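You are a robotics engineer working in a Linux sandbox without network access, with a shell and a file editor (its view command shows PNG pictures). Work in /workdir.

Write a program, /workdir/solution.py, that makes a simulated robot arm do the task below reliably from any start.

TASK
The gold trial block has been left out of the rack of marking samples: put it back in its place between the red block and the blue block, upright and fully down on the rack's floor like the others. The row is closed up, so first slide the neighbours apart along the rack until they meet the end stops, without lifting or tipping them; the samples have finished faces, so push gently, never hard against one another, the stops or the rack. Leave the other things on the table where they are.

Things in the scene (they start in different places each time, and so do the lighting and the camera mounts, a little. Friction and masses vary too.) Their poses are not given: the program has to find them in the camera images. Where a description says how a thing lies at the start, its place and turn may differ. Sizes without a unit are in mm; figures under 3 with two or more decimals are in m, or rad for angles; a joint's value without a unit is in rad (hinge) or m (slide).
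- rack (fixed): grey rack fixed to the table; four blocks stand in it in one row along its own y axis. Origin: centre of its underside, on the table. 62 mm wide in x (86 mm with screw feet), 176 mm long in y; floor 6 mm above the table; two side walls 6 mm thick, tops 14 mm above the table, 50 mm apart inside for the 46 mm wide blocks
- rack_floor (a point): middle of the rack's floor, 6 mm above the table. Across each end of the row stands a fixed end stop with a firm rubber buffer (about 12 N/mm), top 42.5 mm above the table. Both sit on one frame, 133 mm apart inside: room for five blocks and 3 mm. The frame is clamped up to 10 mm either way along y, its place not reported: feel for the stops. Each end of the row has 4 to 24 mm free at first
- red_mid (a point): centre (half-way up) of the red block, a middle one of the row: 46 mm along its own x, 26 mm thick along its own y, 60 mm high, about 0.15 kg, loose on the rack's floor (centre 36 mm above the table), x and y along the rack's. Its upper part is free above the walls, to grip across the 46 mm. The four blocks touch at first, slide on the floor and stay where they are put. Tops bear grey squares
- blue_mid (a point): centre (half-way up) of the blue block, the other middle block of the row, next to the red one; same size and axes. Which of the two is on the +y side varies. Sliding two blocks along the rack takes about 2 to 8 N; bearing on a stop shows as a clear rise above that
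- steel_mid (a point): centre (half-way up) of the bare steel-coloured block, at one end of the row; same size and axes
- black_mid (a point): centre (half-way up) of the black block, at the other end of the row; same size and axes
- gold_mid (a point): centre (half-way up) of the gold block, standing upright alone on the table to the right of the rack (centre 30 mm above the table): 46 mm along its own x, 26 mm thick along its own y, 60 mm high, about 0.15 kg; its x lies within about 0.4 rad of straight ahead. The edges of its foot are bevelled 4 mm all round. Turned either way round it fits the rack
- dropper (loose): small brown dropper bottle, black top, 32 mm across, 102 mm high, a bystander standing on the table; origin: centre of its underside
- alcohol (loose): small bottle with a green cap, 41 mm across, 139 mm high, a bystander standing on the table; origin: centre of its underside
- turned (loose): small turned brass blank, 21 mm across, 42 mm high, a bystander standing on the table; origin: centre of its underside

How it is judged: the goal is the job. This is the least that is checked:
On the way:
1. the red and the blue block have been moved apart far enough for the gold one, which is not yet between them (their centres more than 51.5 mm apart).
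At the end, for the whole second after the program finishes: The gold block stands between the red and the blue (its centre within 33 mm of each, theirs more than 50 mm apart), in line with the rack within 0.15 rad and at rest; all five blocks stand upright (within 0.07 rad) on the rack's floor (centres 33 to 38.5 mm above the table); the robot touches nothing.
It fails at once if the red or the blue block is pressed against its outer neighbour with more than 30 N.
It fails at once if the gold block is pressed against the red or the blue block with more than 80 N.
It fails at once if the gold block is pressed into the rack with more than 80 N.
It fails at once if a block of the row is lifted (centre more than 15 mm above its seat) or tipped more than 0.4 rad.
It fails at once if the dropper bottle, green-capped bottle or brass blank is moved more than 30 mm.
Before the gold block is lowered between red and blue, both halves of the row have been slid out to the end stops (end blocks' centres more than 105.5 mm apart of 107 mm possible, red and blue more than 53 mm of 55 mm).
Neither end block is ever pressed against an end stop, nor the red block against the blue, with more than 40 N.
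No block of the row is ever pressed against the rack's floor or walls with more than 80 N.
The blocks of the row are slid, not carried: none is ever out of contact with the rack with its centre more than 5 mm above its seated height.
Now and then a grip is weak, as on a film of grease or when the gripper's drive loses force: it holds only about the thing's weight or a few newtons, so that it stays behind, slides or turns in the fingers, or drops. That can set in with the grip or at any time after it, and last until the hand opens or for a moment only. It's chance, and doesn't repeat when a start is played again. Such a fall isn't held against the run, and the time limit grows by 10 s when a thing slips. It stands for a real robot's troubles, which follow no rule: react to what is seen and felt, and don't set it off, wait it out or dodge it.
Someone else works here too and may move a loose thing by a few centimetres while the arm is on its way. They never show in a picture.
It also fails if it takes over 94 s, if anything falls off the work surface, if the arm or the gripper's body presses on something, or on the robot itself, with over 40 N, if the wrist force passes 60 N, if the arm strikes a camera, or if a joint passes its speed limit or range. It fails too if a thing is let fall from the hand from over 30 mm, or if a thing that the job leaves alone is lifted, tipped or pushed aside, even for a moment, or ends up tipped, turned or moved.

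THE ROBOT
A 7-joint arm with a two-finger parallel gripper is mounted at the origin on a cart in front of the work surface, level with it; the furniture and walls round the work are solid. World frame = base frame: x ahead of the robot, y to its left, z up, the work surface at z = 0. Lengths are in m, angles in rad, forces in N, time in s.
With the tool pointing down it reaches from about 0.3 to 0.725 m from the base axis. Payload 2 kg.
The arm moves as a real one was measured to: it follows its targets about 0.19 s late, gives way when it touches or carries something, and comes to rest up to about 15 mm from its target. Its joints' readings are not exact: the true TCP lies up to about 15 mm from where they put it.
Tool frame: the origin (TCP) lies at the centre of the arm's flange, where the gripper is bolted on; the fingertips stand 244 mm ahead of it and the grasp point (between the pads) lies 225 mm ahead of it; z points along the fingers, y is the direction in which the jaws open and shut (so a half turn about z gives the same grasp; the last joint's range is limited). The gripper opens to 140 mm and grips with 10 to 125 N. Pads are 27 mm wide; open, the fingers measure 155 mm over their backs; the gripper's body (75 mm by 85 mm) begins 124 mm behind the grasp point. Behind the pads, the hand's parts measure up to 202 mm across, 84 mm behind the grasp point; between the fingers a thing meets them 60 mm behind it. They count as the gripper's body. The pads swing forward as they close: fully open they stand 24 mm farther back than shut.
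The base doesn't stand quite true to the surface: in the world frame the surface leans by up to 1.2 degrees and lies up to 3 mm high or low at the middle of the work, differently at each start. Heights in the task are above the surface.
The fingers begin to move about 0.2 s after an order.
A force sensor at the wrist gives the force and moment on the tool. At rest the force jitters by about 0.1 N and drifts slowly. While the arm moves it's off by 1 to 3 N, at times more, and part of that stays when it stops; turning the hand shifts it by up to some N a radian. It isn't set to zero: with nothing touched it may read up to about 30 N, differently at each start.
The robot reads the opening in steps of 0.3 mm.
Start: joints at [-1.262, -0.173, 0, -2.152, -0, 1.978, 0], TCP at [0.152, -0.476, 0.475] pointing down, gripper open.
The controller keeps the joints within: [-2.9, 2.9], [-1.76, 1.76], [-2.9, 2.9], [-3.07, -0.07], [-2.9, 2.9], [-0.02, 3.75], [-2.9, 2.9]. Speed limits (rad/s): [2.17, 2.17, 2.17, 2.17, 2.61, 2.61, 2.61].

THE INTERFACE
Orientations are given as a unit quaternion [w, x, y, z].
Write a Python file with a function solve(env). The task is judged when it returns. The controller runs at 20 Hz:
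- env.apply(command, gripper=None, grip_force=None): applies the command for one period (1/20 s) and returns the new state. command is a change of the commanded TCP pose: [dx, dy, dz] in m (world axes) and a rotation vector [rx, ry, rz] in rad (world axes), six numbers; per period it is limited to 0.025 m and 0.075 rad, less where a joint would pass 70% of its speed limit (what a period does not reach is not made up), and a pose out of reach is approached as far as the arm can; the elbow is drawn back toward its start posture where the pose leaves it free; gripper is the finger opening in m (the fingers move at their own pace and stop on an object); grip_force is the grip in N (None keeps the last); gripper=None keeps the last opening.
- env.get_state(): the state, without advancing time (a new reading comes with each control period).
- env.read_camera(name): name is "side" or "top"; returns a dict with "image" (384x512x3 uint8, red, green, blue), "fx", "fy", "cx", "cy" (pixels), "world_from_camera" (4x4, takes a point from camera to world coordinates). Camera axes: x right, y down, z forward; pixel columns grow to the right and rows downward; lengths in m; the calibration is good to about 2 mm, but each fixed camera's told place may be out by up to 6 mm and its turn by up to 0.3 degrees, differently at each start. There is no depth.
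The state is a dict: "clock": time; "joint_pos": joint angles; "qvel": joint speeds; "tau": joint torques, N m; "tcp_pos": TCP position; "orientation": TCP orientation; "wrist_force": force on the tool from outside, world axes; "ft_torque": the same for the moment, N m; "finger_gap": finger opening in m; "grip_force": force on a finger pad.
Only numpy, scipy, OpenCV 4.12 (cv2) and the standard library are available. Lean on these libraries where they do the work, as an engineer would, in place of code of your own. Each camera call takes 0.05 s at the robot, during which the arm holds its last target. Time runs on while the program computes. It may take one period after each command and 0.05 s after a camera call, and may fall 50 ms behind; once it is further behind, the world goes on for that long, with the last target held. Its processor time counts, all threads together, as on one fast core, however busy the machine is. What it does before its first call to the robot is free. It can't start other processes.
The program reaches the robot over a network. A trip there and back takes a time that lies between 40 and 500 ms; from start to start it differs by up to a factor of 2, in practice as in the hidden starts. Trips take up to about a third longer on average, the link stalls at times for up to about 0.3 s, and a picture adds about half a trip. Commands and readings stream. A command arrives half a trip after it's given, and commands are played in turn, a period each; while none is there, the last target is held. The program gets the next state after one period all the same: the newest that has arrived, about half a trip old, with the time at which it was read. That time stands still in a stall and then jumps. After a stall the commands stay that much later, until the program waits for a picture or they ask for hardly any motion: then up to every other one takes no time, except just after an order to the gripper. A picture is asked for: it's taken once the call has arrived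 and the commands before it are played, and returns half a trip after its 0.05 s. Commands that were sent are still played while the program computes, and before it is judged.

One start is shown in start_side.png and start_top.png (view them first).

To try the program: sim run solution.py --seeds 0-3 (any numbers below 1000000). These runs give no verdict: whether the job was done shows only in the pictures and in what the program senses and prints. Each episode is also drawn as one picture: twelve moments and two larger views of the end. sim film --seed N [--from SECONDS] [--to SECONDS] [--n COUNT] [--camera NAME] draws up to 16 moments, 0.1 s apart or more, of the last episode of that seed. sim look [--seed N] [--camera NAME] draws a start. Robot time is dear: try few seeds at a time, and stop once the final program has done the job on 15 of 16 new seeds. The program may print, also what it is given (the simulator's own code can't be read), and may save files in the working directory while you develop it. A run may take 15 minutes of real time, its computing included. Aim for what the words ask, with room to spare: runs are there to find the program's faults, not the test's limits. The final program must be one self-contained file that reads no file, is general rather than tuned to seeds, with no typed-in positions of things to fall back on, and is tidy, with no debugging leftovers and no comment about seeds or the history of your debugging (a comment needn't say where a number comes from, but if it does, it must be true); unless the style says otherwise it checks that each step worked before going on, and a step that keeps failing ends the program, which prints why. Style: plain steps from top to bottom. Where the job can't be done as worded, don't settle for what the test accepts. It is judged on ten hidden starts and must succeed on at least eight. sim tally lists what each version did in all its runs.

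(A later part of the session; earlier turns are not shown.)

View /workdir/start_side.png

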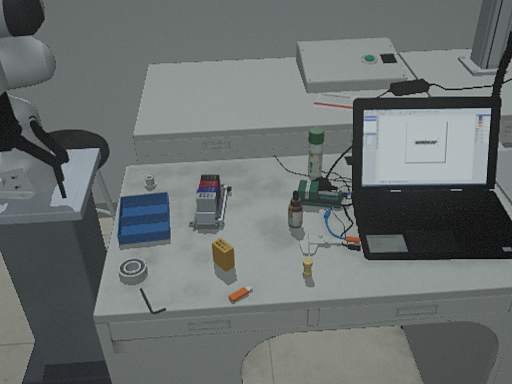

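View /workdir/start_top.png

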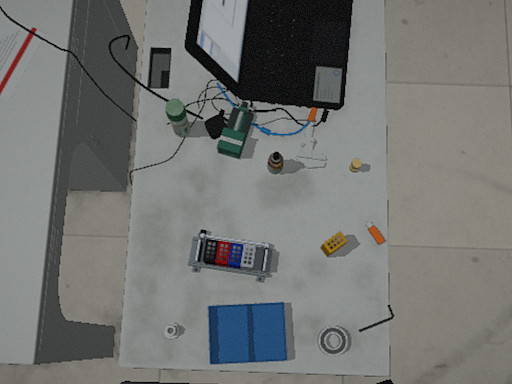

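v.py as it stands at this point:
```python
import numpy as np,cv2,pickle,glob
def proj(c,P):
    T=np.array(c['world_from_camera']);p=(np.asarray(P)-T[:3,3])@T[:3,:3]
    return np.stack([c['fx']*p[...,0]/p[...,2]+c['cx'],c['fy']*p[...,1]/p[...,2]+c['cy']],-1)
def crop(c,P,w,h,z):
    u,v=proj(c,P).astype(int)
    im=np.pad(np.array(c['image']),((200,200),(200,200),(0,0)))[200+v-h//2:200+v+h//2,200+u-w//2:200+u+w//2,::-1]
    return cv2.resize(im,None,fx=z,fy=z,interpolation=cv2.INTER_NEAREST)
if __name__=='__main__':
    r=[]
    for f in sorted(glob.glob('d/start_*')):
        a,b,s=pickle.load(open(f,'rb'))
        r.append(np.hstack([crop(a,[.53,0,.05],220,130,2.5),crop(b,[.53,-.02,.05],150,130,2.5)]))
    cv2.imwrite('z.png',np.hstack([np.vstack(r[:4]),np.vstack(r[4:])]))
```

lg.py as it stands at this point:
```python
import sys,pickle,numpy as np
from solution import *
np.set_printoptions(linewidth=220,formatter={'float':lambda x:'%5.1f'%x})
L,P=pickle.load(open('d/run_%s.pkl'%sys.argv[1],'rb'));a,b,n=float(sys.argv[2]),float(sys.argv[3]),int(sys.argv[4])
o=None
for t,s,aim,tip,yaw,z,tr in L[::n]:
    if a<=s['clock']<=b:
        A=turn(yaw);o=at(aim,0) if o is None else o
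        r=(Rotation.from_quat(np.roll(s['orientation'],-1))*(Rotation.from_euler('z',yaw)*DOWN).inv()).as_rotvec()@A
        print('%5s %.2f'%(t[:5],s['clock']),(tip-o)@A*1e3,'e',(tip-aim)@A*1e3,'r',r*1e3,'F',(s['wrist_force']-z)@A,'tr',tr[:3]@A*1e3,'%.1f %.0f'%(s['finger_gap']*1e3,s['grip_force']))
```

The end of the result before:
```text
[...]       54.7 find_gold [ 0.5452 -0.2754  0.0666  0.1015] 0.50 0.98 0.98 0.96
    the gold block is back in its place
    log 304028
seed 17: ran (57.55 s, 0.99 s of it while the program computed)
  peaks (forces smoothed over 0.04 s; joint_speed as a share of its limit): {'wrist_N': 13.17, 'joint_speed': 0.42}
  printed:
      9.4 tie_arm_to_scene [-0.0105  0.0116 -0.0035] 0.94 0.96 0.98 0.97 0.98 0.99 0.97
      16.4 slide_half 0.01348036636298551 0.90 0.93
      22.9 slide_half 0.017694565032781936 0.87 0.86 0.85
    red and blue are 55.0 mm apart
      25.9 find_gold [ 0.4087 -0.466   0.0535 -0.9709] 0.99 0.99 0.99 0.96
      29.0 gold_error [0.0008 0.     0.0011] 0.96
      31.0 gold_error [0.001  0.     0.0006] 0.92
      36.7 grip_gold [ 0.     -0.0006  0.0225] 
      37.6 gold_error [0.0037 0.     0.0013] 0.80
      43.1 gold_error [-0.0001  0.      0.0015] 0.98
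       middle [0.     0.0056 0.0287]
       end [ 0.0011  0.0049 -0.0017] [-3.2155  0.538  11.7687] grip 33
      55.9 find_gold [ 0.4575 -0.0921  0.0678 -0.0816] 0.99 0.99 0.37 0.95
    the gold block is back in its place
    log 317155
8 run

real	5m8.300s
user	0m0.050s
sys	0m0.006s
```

```bash
cd /workdir; python3 - <<'E'
from v import *
R=[]
for row in ((('333615',31),('333615',32.6),('341764',18),('341764',28.2),('341764',45.7)),(('301122',15.5),('301122',23),('301122',27.6),('289056',22),('289056',27))):
  r=[]
  for tag,t in row:
    L,P=pickle.load(open('d/run_%s.pkl'%tag,'rb'))
    n,tt,c,tip,yaw=min(P,key=lambda p:abs(p[1]-t)+(p[0]=='side')*(t in(28.2,27.6)))
    r.append(crop(c,tip,60,70,6) if n=='side' else crop(c,[.42,-.25,.06],240,280,1.5) if tag=='341764' else crop(c,[.564,-.183,.06],90,105,4))
  R.append(np.hstack(r))
cv2.imwrite('z.png',np.vstack(R))
E
python3 lg.py 301122 12.3 24.6 5;echo; python3 lg.py 289056 18.5 33 6; echo; python3 lg.py 341764 12.5 18.2 5
```

View /workdir/z.png

```text
 jaws 12.38 [ -1.0  -0.1  28.6] e [ -1.0  -0.1  -1.4] r [  0.3   4.2  -1.2] F [  0.2   0.0   0.2] tr [  0.9   0.9   1.0] 61.9 0
 jaws 12.62 [ -0.8   0.0  28.6] e [ -0.8   0.0  -1.4] r [  0.2   3.7  -1.2] F [  0.1   0.1   0.2] tr [  0.9   0.9   1.0] 59.7 0
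 jaws 12.88 [ -0.6   0.1  29.1] e [ -0.6   0.1  -1.0] r [ -0.1   2.0  -1.4] F [  0.5   0.1  -0.7] tr [  0.9   0.9   1.0] 45.2 27
creep 13.12 [ -0.6   0.6  29.0] e [ -0.6  -2.6  -0.8] r [  4.3   1.8  -2.8] F [ -0.1  -0.3  -0.1] tr [  1.0   0.9   1.1] 45.2 27
creep 13.37 [ -0.5   1.6  29.1] e [ -0.5  -5.6  -0.6] r [ 11.2   1.3  -5.6] F [  0.2  -0.5   0.1] tr [  1.1   1.1   1.3] 45.2 27
creep 13.62 [ -0.2   5.2  29.2] e [ -0.1  -6.0  -0.4] r [ 12.0   1.0  -0.7] F [  0.2  -0.3   0.7] tr [  1.1   1.7   1.4] 45.2 27
creep 14.05 [ -0.0   7.6  29.2] e [  0.1  -7.6  -0.2] r [ 11.5   0.8   0.3] F [ -0.4  -2.4  -0.1] tr [  1.0   2.3   1.5] 45.2 27
creep 14.30 [ -0.0   7.8  29.2] e [  0.2 -11.3  -0.0] r [ 10.9   0.9  -1.5] F [ -0.9  -4.6   0.1] tr [  1.0   3.7   1.5] 45.2 27
creep 14.55 [ -0.1   8.1  29.3] e [  0.1 -15.1   0.2] r [  9.7   1.0  -4.3] F [ -0.8  -6.9   0.4] tr [  1.0   6.1   1.5] 45.2 27
creep 14.80 [ -0.2   8.5  29.3] e [  0.1 -18.7   0.4] r [  8.3   1.1  -6.9] F [ -0.7  -9.2   0.5] tr [  1.0   9.1   1.4] 45.2 27
creep 15.22 [ -0.2   9.0  29.3] e [  0.1 -17.5   0.5] r [  3.9   0.9  -9.0] F [ -0.7 -12.1   0.4] tr [  1.0  10.1   1.3] 45.2 27
creep 15.47 [ -0.2   8.7  29.3] e [  0.1  -9.6   0.5] r [  3.5   0.8  -9.0] F [ -0.3  -9.6   0.3] tr [  1.0  10.1   1.2] 45.2 27
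creep 15.72 [ -0.1   8.4  29.3] e [  0.2  -4.4   0.5] r [  3.3   0.3  -3.8] F [  0.3  -6.7  -0.4] tr [  0.9  10.1   1.1] 45.2 27
creep 15.97 [  0.0   8.1  29.3] e [  0.3  -1.9   0.4] r [  3.6  -0.2   0.1] F [  0.6  -4.9  -0.4] tr [  0.9  10.1   1.1] 45.2 27
 jaws 16.23 [  0.0   8.0  29.1] e [  0.3  -1.2   0.3] r [  8.5  -0.7   1.0] F [  0.6  -3.7  -0.7] tr [  0.8  10.1   1.0] 45.2 27
 jaws 16.48 [ -0.0   9.9  29.0] e [  0.2   0.8   0.2] r [ 14.4  -0.9   1.4] F [  1.1   0.6  -0.4] tr [  0.8  10.1   1.0] 59.4 0
slide 16.73 [  0.2  16.6  29.0] e [  0.0   0.4   0.0] r [ 23.8  -1.1   3.9] F [  0.5   0.5   0.2] tr [  0.0   0.0   0.0] 61.9 0
creep 16.98 [  0.2  17.3  29.0] e [  0.1   4.1   0.0] r [ 24.3  -1.2   4.9] F [  0.4  -0.8   0.9] tr [ -0.0  -0.0  -0.0] 61.9 0
creep 17.23 [  0.4  17.1  29.0] e [  0.3  18.6  -0.0] r [ 12.0  -0.6  12.0] F [ -0.2   1.0  -0.5] tr [ -0.0  -0.2   0.0] 61.9 0
creep 17.48 [  1.7   3.1  28.5] e [  1.6  19.2  -0.5] r [  1.5  -1.3  -1.2] F [  0.6  -0.7  -0.6] tr [ -0.5  -0.2   0.1] 61.9 0
creep 17.73 [  2.0 -11.8  28.1] e [  2.0  16.7  -0.9] r [ -0.6  -1.8  -7.1] F [ -0.3   0.3  -0.0] tr [ -0.9  -0.7   0.4] 61.9 0
creep 17.98 [  1.7 -26.3  28.4] e [  1.7   4.4  -0.6] r [ -2.0  -2.4  -5.9] F [ -0.2   0.0   0.9] tr [ -1.3  -0.7   0.5] 61.9 0
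creep 18.23 [  1.5 -29.4  28.5] e [  1.4   1.5  -0.5] r [ -2.0  -2.0  -3.9] F [  0.4   0.1   0.3] tr [ -1.5  -0.7   0.6] 61.9 0
creep 18.48 [  1.2 -29.4  28.4] e [  1.2   1.6  -1.4] r [ -1.9  -1.4  -2.1] F [  0.0   0.5  -0.0] tr [ -1.8  -1.0   0.7] 61.9 0
creep 18.73 [  1.0 -29.4  28.4] e [  1.0   1.6  -1.6] r [ -1.8  -0.7  -1.1] F [ -0.0   0.4  -0.1] tr [ -1.9  -1.4   1.0] 61.9 0
creep 18.98 [  0.9 -29.6  28.4] e [  0.9   1.3  -1.6] r [ -1.8  -0.4  -0.7] F [  0.0  -0.2  -0.1] tr [ -2.1  -1.6   1.4] 61.9 0
 jaws 19.23 [  0.7 -30.2  28.3] e [  0.7   0.8  -1.7] r [ -1.8  -0.1  -0.7] F [ -0.0  -0.3  -0.4] tr [ -2.2  -1.7   1.6] 61.9 0
 jaws 19.47 [  0.7 -30.5  28.6] e [  0.6   0.5  -1.4] r [ -1.8  -0.1  -0.7] F [  0.1  -0.0  -0.2] tr [ -2.2  -1.7   1.6] 49.9 0
slide 19.73 [ -0.7 -30.3  28.9] e [ -0.7   0.6  -1.1] r [ -1.5   2.2  -0.6] F [  0.1   0.3  -1.6] tr [ -2.2  -1.7   1.6] 45.2 26
creep 19.98 [ -0.9 -31.2  28.8] e [ -0.9   3.8  -1.0] r [ -4.6   2.7   2.7] F [  0.2   0.2   0.1] tr [ -2.0  -1.8   1.8] 45.2 27
creep 20.22 [ -1.0 -32.5  28.9] e [ -1.0   6.5  -0.8] r [ -9.7   3.2   5.2] F [  0.4   0.7  -0.2] tr [ -1.8  -2.1   2.0] 45.2 27
creep 20.48 [ -1.2 -35.1  29.0] e [ -1.2   7.8  -0.6] r [-11.5   3.2   2.5] F [  0.6   0.6  -1.8] tr [ -1.5  -3.2   2.1] 45.2 27
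creep 20.90 [ -1.4 -43.7  29.0] e [ -1.4   3.3  -0.4] r [-13.2   2.8  -2.8] F [  0.3  -0.4  -1.2] tr [ -1.2  -3.2   2.2] 45.2 27
creep 21.15 [ -0.6 -45.2  28.8] e [ -0.5   5.8  -0.4] r [-13.4   2.1  -2.1] F [ -0.2  -0.3  -1.9] tr [ -1.2  -3.5   2.4] 45.2 27
creep 21.56 [ -0.4 -51.2  28.7] e [ -0.3   3.8  -0.4] r [-13.4   1.5  -1.3] F [  0.1   1.9  -0.4] tr [ -1.2  -3.8   2.5] 45.2 27
creep 21.81 [ -0.4 -51.3  28.7] e [ -0.3   7.7  -0.2] r [-13.4   1.4  -0.6] F [ -0.3   2.8  -0.4] tr [ -1.1  -4.5   2.6] 45.2 28
creep 22.06 [ -0.4 -51.6  28.7] e [ -0.3  11.3  -0.1] r [-13.4   1.5   2.5] F [ -0.8   4.9   0.1] tr [ -1.1  -6.1   2.6] 45.2 29
creep 22.31 [ -0.4 -51.9  28.7] e [ -0.3  15.0   0.1] r [-12.6   1.4   5.7] F [ -1.4   7.0   1.2] tr [ -1.0  -8.5   2.6] 45.2 30
creep 22.56 [ -0.3 -52.2  28.8] e [ -0.2  18.7   0.3] r [ -7.0   0.3   6.4] F [ -1.9   9.1   2.1] tr [ -1.0 -11.5   2.6] 45.2 31
creep 23.01 [ -0.6 -52.7  29.2] e [ -0.5  17.6   0.8] r [  2.0   3.3   7.9] F [ -1.1  11.9   1.0] tr [ -0.9 -12.6   2.4] 45.2 32
creep 23.26 [ -0.7 -52.5  29.2] e [ -0.5   9.8   0.8] r [  2.4   3.9   8.1] F [ -0.8  10.0   0.7] tr [ -0.8 -12.6   2.3] 45.2 31
creep 23.51 [ -0.6 -52.1  29.2] e [ -0.5   4.5   0.8] r [  1.5   4.1   4.1] F [  0.4   6.5  -0.5] tr [ -0.7 -12.6   2.1] 45.2 30
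creep 23.76 [ -0.5 -51.8  29.0] e [ -0.4   2.2   0.6] r [ -6.1   5.0   1.4] F [  0.4   4.8  -0.6] tr [ -0.6 -12.6   2.0] 45.2 29
 jaws 24.01 [ -0.5 -51.6  28.8] e [ -0.3   2.0   0.4] r [-10.3   4.9   0.3] F [  0.1   4.6  -0.2] tr [ -0.6 -12.6   2.0] 45.2 29
 jaws 24.26 [ -1.2 -58.9  28.6] e [ -1.0  -5.3   0.2] r [-22.4   4.6  -2.3] F [ -0.3  -0.4  -0.9] tr [ -0.6 -12.6   2.0] 61.9 0
slide 24.51 [ -1.5 -63.2  28.7] e [ -0.1  -1.0   0.0] r [-27.1   4.4  -4.5] F [ -0.1   0.3  -0.4] tr [  0.0   0.0   0.0] 61.9 0

creep 18.50 [  1.7   1.1  28.7] e [  1.7   1.1  -1.3] r [ -0.2  -1.9  -2.1] F [ -0.1   0.4  -0.1] tr [ -1.6  -1.9   1.7] 61.9 0
 jaws 18.80 [  1.7   0.7  28.9] e [  1.7   0.7  -1.1] r [ -0.2  -2.2  -1.9] F [  0.3  -0.1   0.0] tr [ -1.7  -1.9   1.7] 61.0 0
slide 19.10 [ -0.0   0.7  29.2] e [ -0.0   0.7  -0.8] r [  0.0   0.3  -1.9] F [  0.1  -0.1  -0.3] tr [ -1.7  -1.9   1.7] 45.2 28
creep 19.40 [ -0.2  -1.2  29.2] e [ -0.2   3.6  -0.6] r [ -8.0   1.0   5.0] F [  0.7   0.7   0.5] tr [ -1.6  -1.9   1.9] 45.2 28
creep 19.70 [ -0.3  -2.6  29.3] e [ -0.3   7.0  -0.4] r [-11.3   1.3   6.1] F [  0.3   0.9   0.1] tr [ -1.6  -2.9   2.0] 45.2 28
creep 20.12 [ -1.0 -11.5  29.4] e [ -1.0   2.9  -0.0] r [-13.6   1.2  -1.4] F [ -0.4   0.1  -0.6] tr [ -1.4  -3.7   2.0] 45.2 28
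creep 20.42 [ -0.4 -14.3  29.4] e [ -0.4   4.9   0.2] r [-13.8   0.5  -1.8] F [  0.3   0.8  -0.4] tr [ -1.2  -3.6   2.0] 45.2 28
creep 20.83 [  0.2 -20.9  29.6] e [  0.2   3.1   0.5] r [-14.0  -0.7  -2.2] F [ -0.1   1.7  -0.2] tr [ -1.3  -4.0   1.9] 45.2 28
creep 21.13 [  0.2 -21.3  29.6] e [  0.2   7.4   0.7] r [-14.0  -0.7  -0.6] F [ -0.5   2.7  -0.1] tr [ -1.4  -4.8   1.8] 45.2 28
creep 21.43 [  0.2 -23.4  29.7] e [  0.2  10.1   1.0] r [-14.0  -1.0  -0.1] F [ -0.4   5.6   0.8] tr [ -1.4  -6.4   1.6] 45.2 30
creep 21.73 [  0.2 -23.9  29.7] e [  0.1  14.5   1.2] r [-11.4   0.7   0.9] F [ -0.3   7.6   0.9] tr [ -1.4  -9.3   1.3] 45.2 31
creep 22.03 [  0.2 -24.4  29.8] e [  0.1  18.8   1.5] r [ -3.9   1.7  -0.3] F [ -0.5  10.4   1.2] tr [ -1.4 -12.2   1.0] 45.2 32
creep 22.45 [  0.2 -24.4  29.7] e [  0.2   9.8   1.4] r [  0.2   1.6  -1.0] F [ -0.6   9.4   1.7] tr [ -1.5 -12.2   0.6] 45.2 32
creep 22.74 [  0.2 -23.8  29.6] e [  0.1   4.2   1.3] r [ -0.2   1.9  -1.2] F [  0.5   6.2   0.9] tr [ -1.5 -12.2   0.3] 45.2 31
creep 23.05 [  0.2 -23.5  29.5] e [  0.1   1.8   1.2] r [ -7.2   2.8  -0.4] F [  0.1   4.8   1.5] tr [ -1.5 -12.2   0.1] 45.2 31
 jaws 23.35 [  0.6 -24.0  29.2] e [  0.6   1.3   0.9] r [-11.6   1.5   1.1] F [  1.2   1.7   0.6] tr [ -1.5 -12.2   0.1] 57.2 1
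slide 23.65 [ -0.1 -26.2  28.5] e [  0.0  -0.0   0.0] r [-15.5   2.7   0.3] F [  0.2   3.5   2.1] tr [  0.0   0.0   0.0] 61.9 2
creep 23.95 [  0.1 -24.9  28.5] e [  0.1  -4.4  -0.0] r [-14.8   2.6   2.0] F [  0.5   0.9   0.1] tr [ -0.0  -0.2  -0.0] 61.9 0
creep 24.25 [  0.3 -21.3  28.3] e [  0.3  -2.8  -0.2] r [-11.4   2.6   4.8] F [  0.1   0.2  -0.3] tr [ -0.1   0.3   0.0] 61.9 0
creep 24.55 [  0.2 -19.7  28.1] e [  0.2  -1.3  -1.5] r [ -8.8   2.8   4.2] F [  0.0   0.1   0.1] tr [ -0.2   0.6   0.2] 61.9 0
creep 24.85 [  0.2 -19.7  28.1] e [  0.2  -1.2  -1.9] r [ -7.2   2.6   2.1] F [ -0.0   0.1   0.1] tr [ -0.2   0.8   0.6] 61.9 0
 jaws 25.15 [  0.2 -19.4  28.1] e [  0.2  -0.9  -1.9] r [ -5.8   2.4   0.6] F [ -0.1  -0.1  -0.2] tr [ -0.3   1.0   1.0] 61.9 0
 jaws 25.45 [  0.4 -19.2  29.0] e [  0.4  -0.8  -1.0] r [ -5.1   1.2  -0.2] F [ -0.7  -0.6  -1.3] tr [ -0.3   1.0   1.0] 47.4 25
creep 25.74 [ -0.3 -19.1  28.7] e [ -0.3   0.9  -1.3] r [ -4.9   2.1  -0.2] F [  0.0  -0.2  -0.4] tr [ -0.2   1.1   1.1] 47.4 25
creep 26.04 [ -0.3 -19.0  28.7] e [ -0.3   5.8  -1.0] r [ -4.9   2.1  -0.1] F [ -0.3   0.2  -0.1] tr [ -0.2   0.6   1.4] 47.4 25
creep 26.35 [ -0.6 -21.4  28.7] e [ -0.5   8.2  -0.8] r [ -6.0   2.2  -3.4] F [ -0.6   0.6   0.2] tr [ -0.1  -0.9   1.7] 47.4 25
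creep 26.65 [ -0.8 -23.7  28.8] e [ -0.7  10.7  -0.5] r [ -6.1   2.1  -4.1] F [ -0.7   3.1  -0.5] tr [  0.2  -2.5   1.8] 47.4 25
 jaws 27.07 [ -0.1 -35.6  29.4] e [  0.0   2.0   0.2] r [ -8.4  -0.7  -2.9] F [ -0.7   0.9  -0.0] tr [  0.1  -4.0   1.8] 45.5 15
 jaws 27.37 [  0.9 -37.4  30.1] e [  1.0   0.2   0.9] r [ -9.5  -2.4  -3.3] F [  0.2   0.2  -0.4] tr [  0.1  -4.0   1.8] 61.9 0
slide 27.67 [  1.6 -37.9  30.4] e [  0.2  -0.1   0.0] r [ -9.9  -3.4  -3.6] F [ -0.1   0.0  -0.1] tr [  0.0   0.0   0.0] 61.9 0
creep 27.95 [  1.7 -36.8  30.4] e [  1.4 -13.9   0.0] r [ -9.3  -3.5  -2.0] F [ -0.7  -0.7  -0.1] tr [ -0.1   0.1  -0.0] 61.9 0
creep 28.27 [  2.2 -22.2  29.3] e [  2.2  -4.1  -1.1] r [ -3.4  -1.7   4.5] F [ -0.1   0.0   0.6] tr [ -0.7   0.7   0.2] 61.9 0
creep 28.57 [  1.7 -17.9  28.6] e [  1.7  -0.2  -1.8] r [ -2.8  -0.0   3.4] F [ -0.1  -0.3   0.1] tr [ -1.1   0.3   0.8] 61.9 0
 jaws 28.87 [  1.7 -17.9  28.5] e [  1.7  -0.2  -1.7] r [ -2.8   0.0   3.1] F [  0.2   0.1  -0.2] tr [ -1.2   0.3   0.9] 61.9 0
 jaws 29.17 [ -0.0 -17.7  28.9] e [ -0.0  -0.0  -1.4] r [ -2.5   2.6   3.1] F [ -0.1   0.4  -0.5] tr [ -1.2   0.3   0.9] 45.2 26
creep 29.47 [  0.0 -17.1  28.9] e [  0.0   4.6  -1.2] r [ -3.7   2.7   0.2] F [ -0.6   0.0  -0.7] tr [ -1.2   0.2   1.1] 45.2 26
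creep 29.77 [ -0.1 -18.2  28.9] e [ -0.1   8.3  -1.0] r [ -6.1   3.0  -0.7] F [ -0.1   1.9  -0.1] tr [ -1.2  -1.2   1.4] 45.2 26
creep 30.07 [ -0.1 -18.4  28.9] e [ -0.1  12.9  -0.7] r [ -6.2   3.0   0.3] F [  0.0   3.8   0.1] tr [ -1.2  -3.7   1.6] 45.2 26
creep 30.55 [ -0.1 -18.8  28.9] e [ -0.1  17.3  -0.5] r [ -6.4   3.0   4.1] F [ -0.9   7.0   0.0] tr [ -1.1  -7.2   1.7] 45.2 26
creep 30.85 [ -0.1 -19.2  28.9] e [ -0.1  21.6  -0.2] r [ -6.3   2.9   7.3] F [ -1.5  11.0   0.6] tr [ -1.1 -10.5   1.8] 45.2 27
creep 31.27 [ -0.1 -19.2  29.0] e [ -0.1  11.8  -0.2] r [ -3.8   2.6   7.8] F [ -1.6  10.9   0.6] tr [ -1.1 -10.5   1.9] 45.2 26
creep 31.79 [ -0.0 -18.6  28.9] e [ -0.0   5.0  -0.2] r [ -3.8   2.6   1.7] F [  0.3   5.1  -1.9] tr [ -1.1 -10.5   1.9] 45.2 26
creep 32.09 [ -0.1 -18.4  28.9] e [ -0.1   3.3  -0.3] r [ -4.0   2.7  -0.4] F [  0.2   4.3  -0.5] tr [ -1.1 -10.5   2.0] 45.2 26
 jaws 32.39 [ -0.0 -18.3  28.9] e [ -0.0   3.0  -0.3] r [ -8.0   3.0  -1.9] F [  0.0   3.7  -0.5] tr [ -1.1 -10.5   2.0] 45.2 26
 jaws 32.58 [ -0.1 -19.2  28.9] e [ -0.1   2.1  -0.3] r [-11.0   3.3  -1.8] F [ -0.3   1.6  -0.2] tr [ -1.1 -10.5   2.0] 53.1 0
slide 32.99 [ -1.4 -30.1  29.0] e [ -0.0  -0.1   0.0] r [-24.2   4.5  -7.2] F [ -0.2  -0.0  -0.4] tr [  0.0   0.0   0.0] 61.9 0

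 jaws 12.53 [ -0.9  -0.2  28.9] e [ -0.9  -0.2  -1.1] r [ -1.2   3.6  -1.6] F [ -0.0   0.1   0.4] tr [  0.5   1.3   1.5] 55.9 0
 jaws 12.78 [ -0.6  -0.3  29.1] e [ -0.6  -0.3  -1.0] r [ -1.4   2.1  -1.9] F [ -0.1   0.1   0.5] tr [  0.5   1.3   1.5] 45.2 26
creep 13.03 [ -0.5   0.5  29.1] e [ -0.5  -2.7  -0.8] r [  5.1   1.9  -2.3] F [ -0.5  -0.5   0.7] tr [  0.6   1.2   1.6] 45.8 10
creep 13.28 [ -0.5   1.7  29.1] e [ -0.5  -5.4  -0.7] r [ 12.1   1.9  -5.2] F [ -0.2  -1.0   0.7] tr [  0.7   1.7   1.8] 45.8 10
creep 13.51 [ -0.5   5.5  29.1] e [ -0.4  -5.7  -0.5] r [ 12.2   1.7   1.3] F [ -0.6  -1.1   0.3] tr [  0.7   2.2   1.9] 45.8 10
creep 14.23 [ -0.4  11.6  29.1] e [ -0.3  -3.6  -0.3] r [ 13.0   1.6   4.7] F [ -0.5  -0.3   0.2] tr [  0.8   2.4   2.0] 45.8 10
creep 14.49 [ -0.3  14.4  29.1] e [ -0.2  -4.7  -0.1] r [ 13.1   1.5   3.7] F [ -0.3  -0.2  -0.4] tr [  0.8   2.8   2.0] 45.8 10
creep 14.74 [ -0.3  19.3  29.1] e [ -0.2  -3.9   0.1] r [ 13.1   1.3   3.3] F [ -0.1  -0.8   0.0] tr [  0.9   2.8   2.0] 45.8 10
creep 15.13 [ -0.4  23.7  29.2] e [ -0.1  -3.5   0.3] r [ 13.2   1.1   2.6] F [ -0.6  -0.2  -0.1] tr [  0.9   2.6   2.0] 45.8 10
creep 15.38 [ -0.4  25.8  29.2] e [ -0.1  -5.4   0.4] r [ 13.2   1.0   1.6] F [ -0.6  -0.5   0.7] tr [  0.9   3.1   1.9] 45.8 10
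creep 15.63 [ -0.3  27.4  29.3] e [ -0.1  -7.8   0.7] r [ 13.1   0.6  -0.7] F [ -0.9  -3.5   1.2] tr [  0.9   3.9   1.8] 45.2 26
creep 15.88 [ -0.3  27.6  29.3] e [ -0.0 -11.6   0.8] r [ 12.6   0.6  -2.0] F [ -1.9  -5.8   3.8] tr [  1.0   5.8   1.7] 45.2 26
creep 16.13 [ -0.3  27.8  29.3] e [  0.1 -15.3  -0.9] r [ 10.7   0.4  -3.1] F [ -2.9  -8.3   5.0] tr [  1.0   8.5   1.7] 45.2 26
creep 16.38 [ -0.2  28.2  29.7] e [  0.5 -18.9  -1.8] r [  4.4  -0.3  -3.1] F [ -2.1 -10.4   1.1] tr [  0.9  10.9   1.9] 45.2 26
creep 16.77 [ -0.2  28.4  29.9] e [  0.6 -13.1  -1.5] r [  0.3  -0.5  -3.7] F [ -1.7 -11.0   1.1] tr [  0.8  11.1   2.2] 45.2 26
creep 17.03 [ -0.2  28.0  29.9] e [  0.6  -6.8  -1.5] r [  0.1  -0.5  -2.6] F [ -0.5  -7.3  -1.2] tr [  0.6  11.1   2.5] 45.2 25
creep 17.27 [ -0.2  27.8  29.9] e [  0.5  -3.4  -1.3] r [  3.3  -0.3  -0.8] F [  0.8  -5.2  -4.1] tr [  0.5  11.1   2.7] 45.2 25
 jaws 17.53 [ -0.5  27.7  29.7] e [  0.2  -2.5  -0.4] r [  8.3   0.3  -1.4] F [  1.2  -4.7  -2.8] tr [  0.5  11.1   2.7] 45.2 25
 jaws 17.77 [ -0.7  30.3  29.6] e [ -0.0   0.1  -0.4] r [ 15.8   0.8  -2.1] F [  0.5  -0.8   0.6] tr [  0.5  11.1   2.7] 60.7 0
slide 18.03 [ -1.0  37.7  29.7] e [ -0.0   0.5  -0.0] r [ 24.1   1.1   0.6] F [ -0.3  -0.1   0.7] tr [  0.0   0.0   0.0] 61.9 0
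Traceback (most recent call last):
  File "<stdin>", line 9, in <module>
ValueError: all the input array dimensions except for the concatenation axis must match exactly, but along dimension 0, the array at index 0 has size 420 and the array at index 2 has size 416
```

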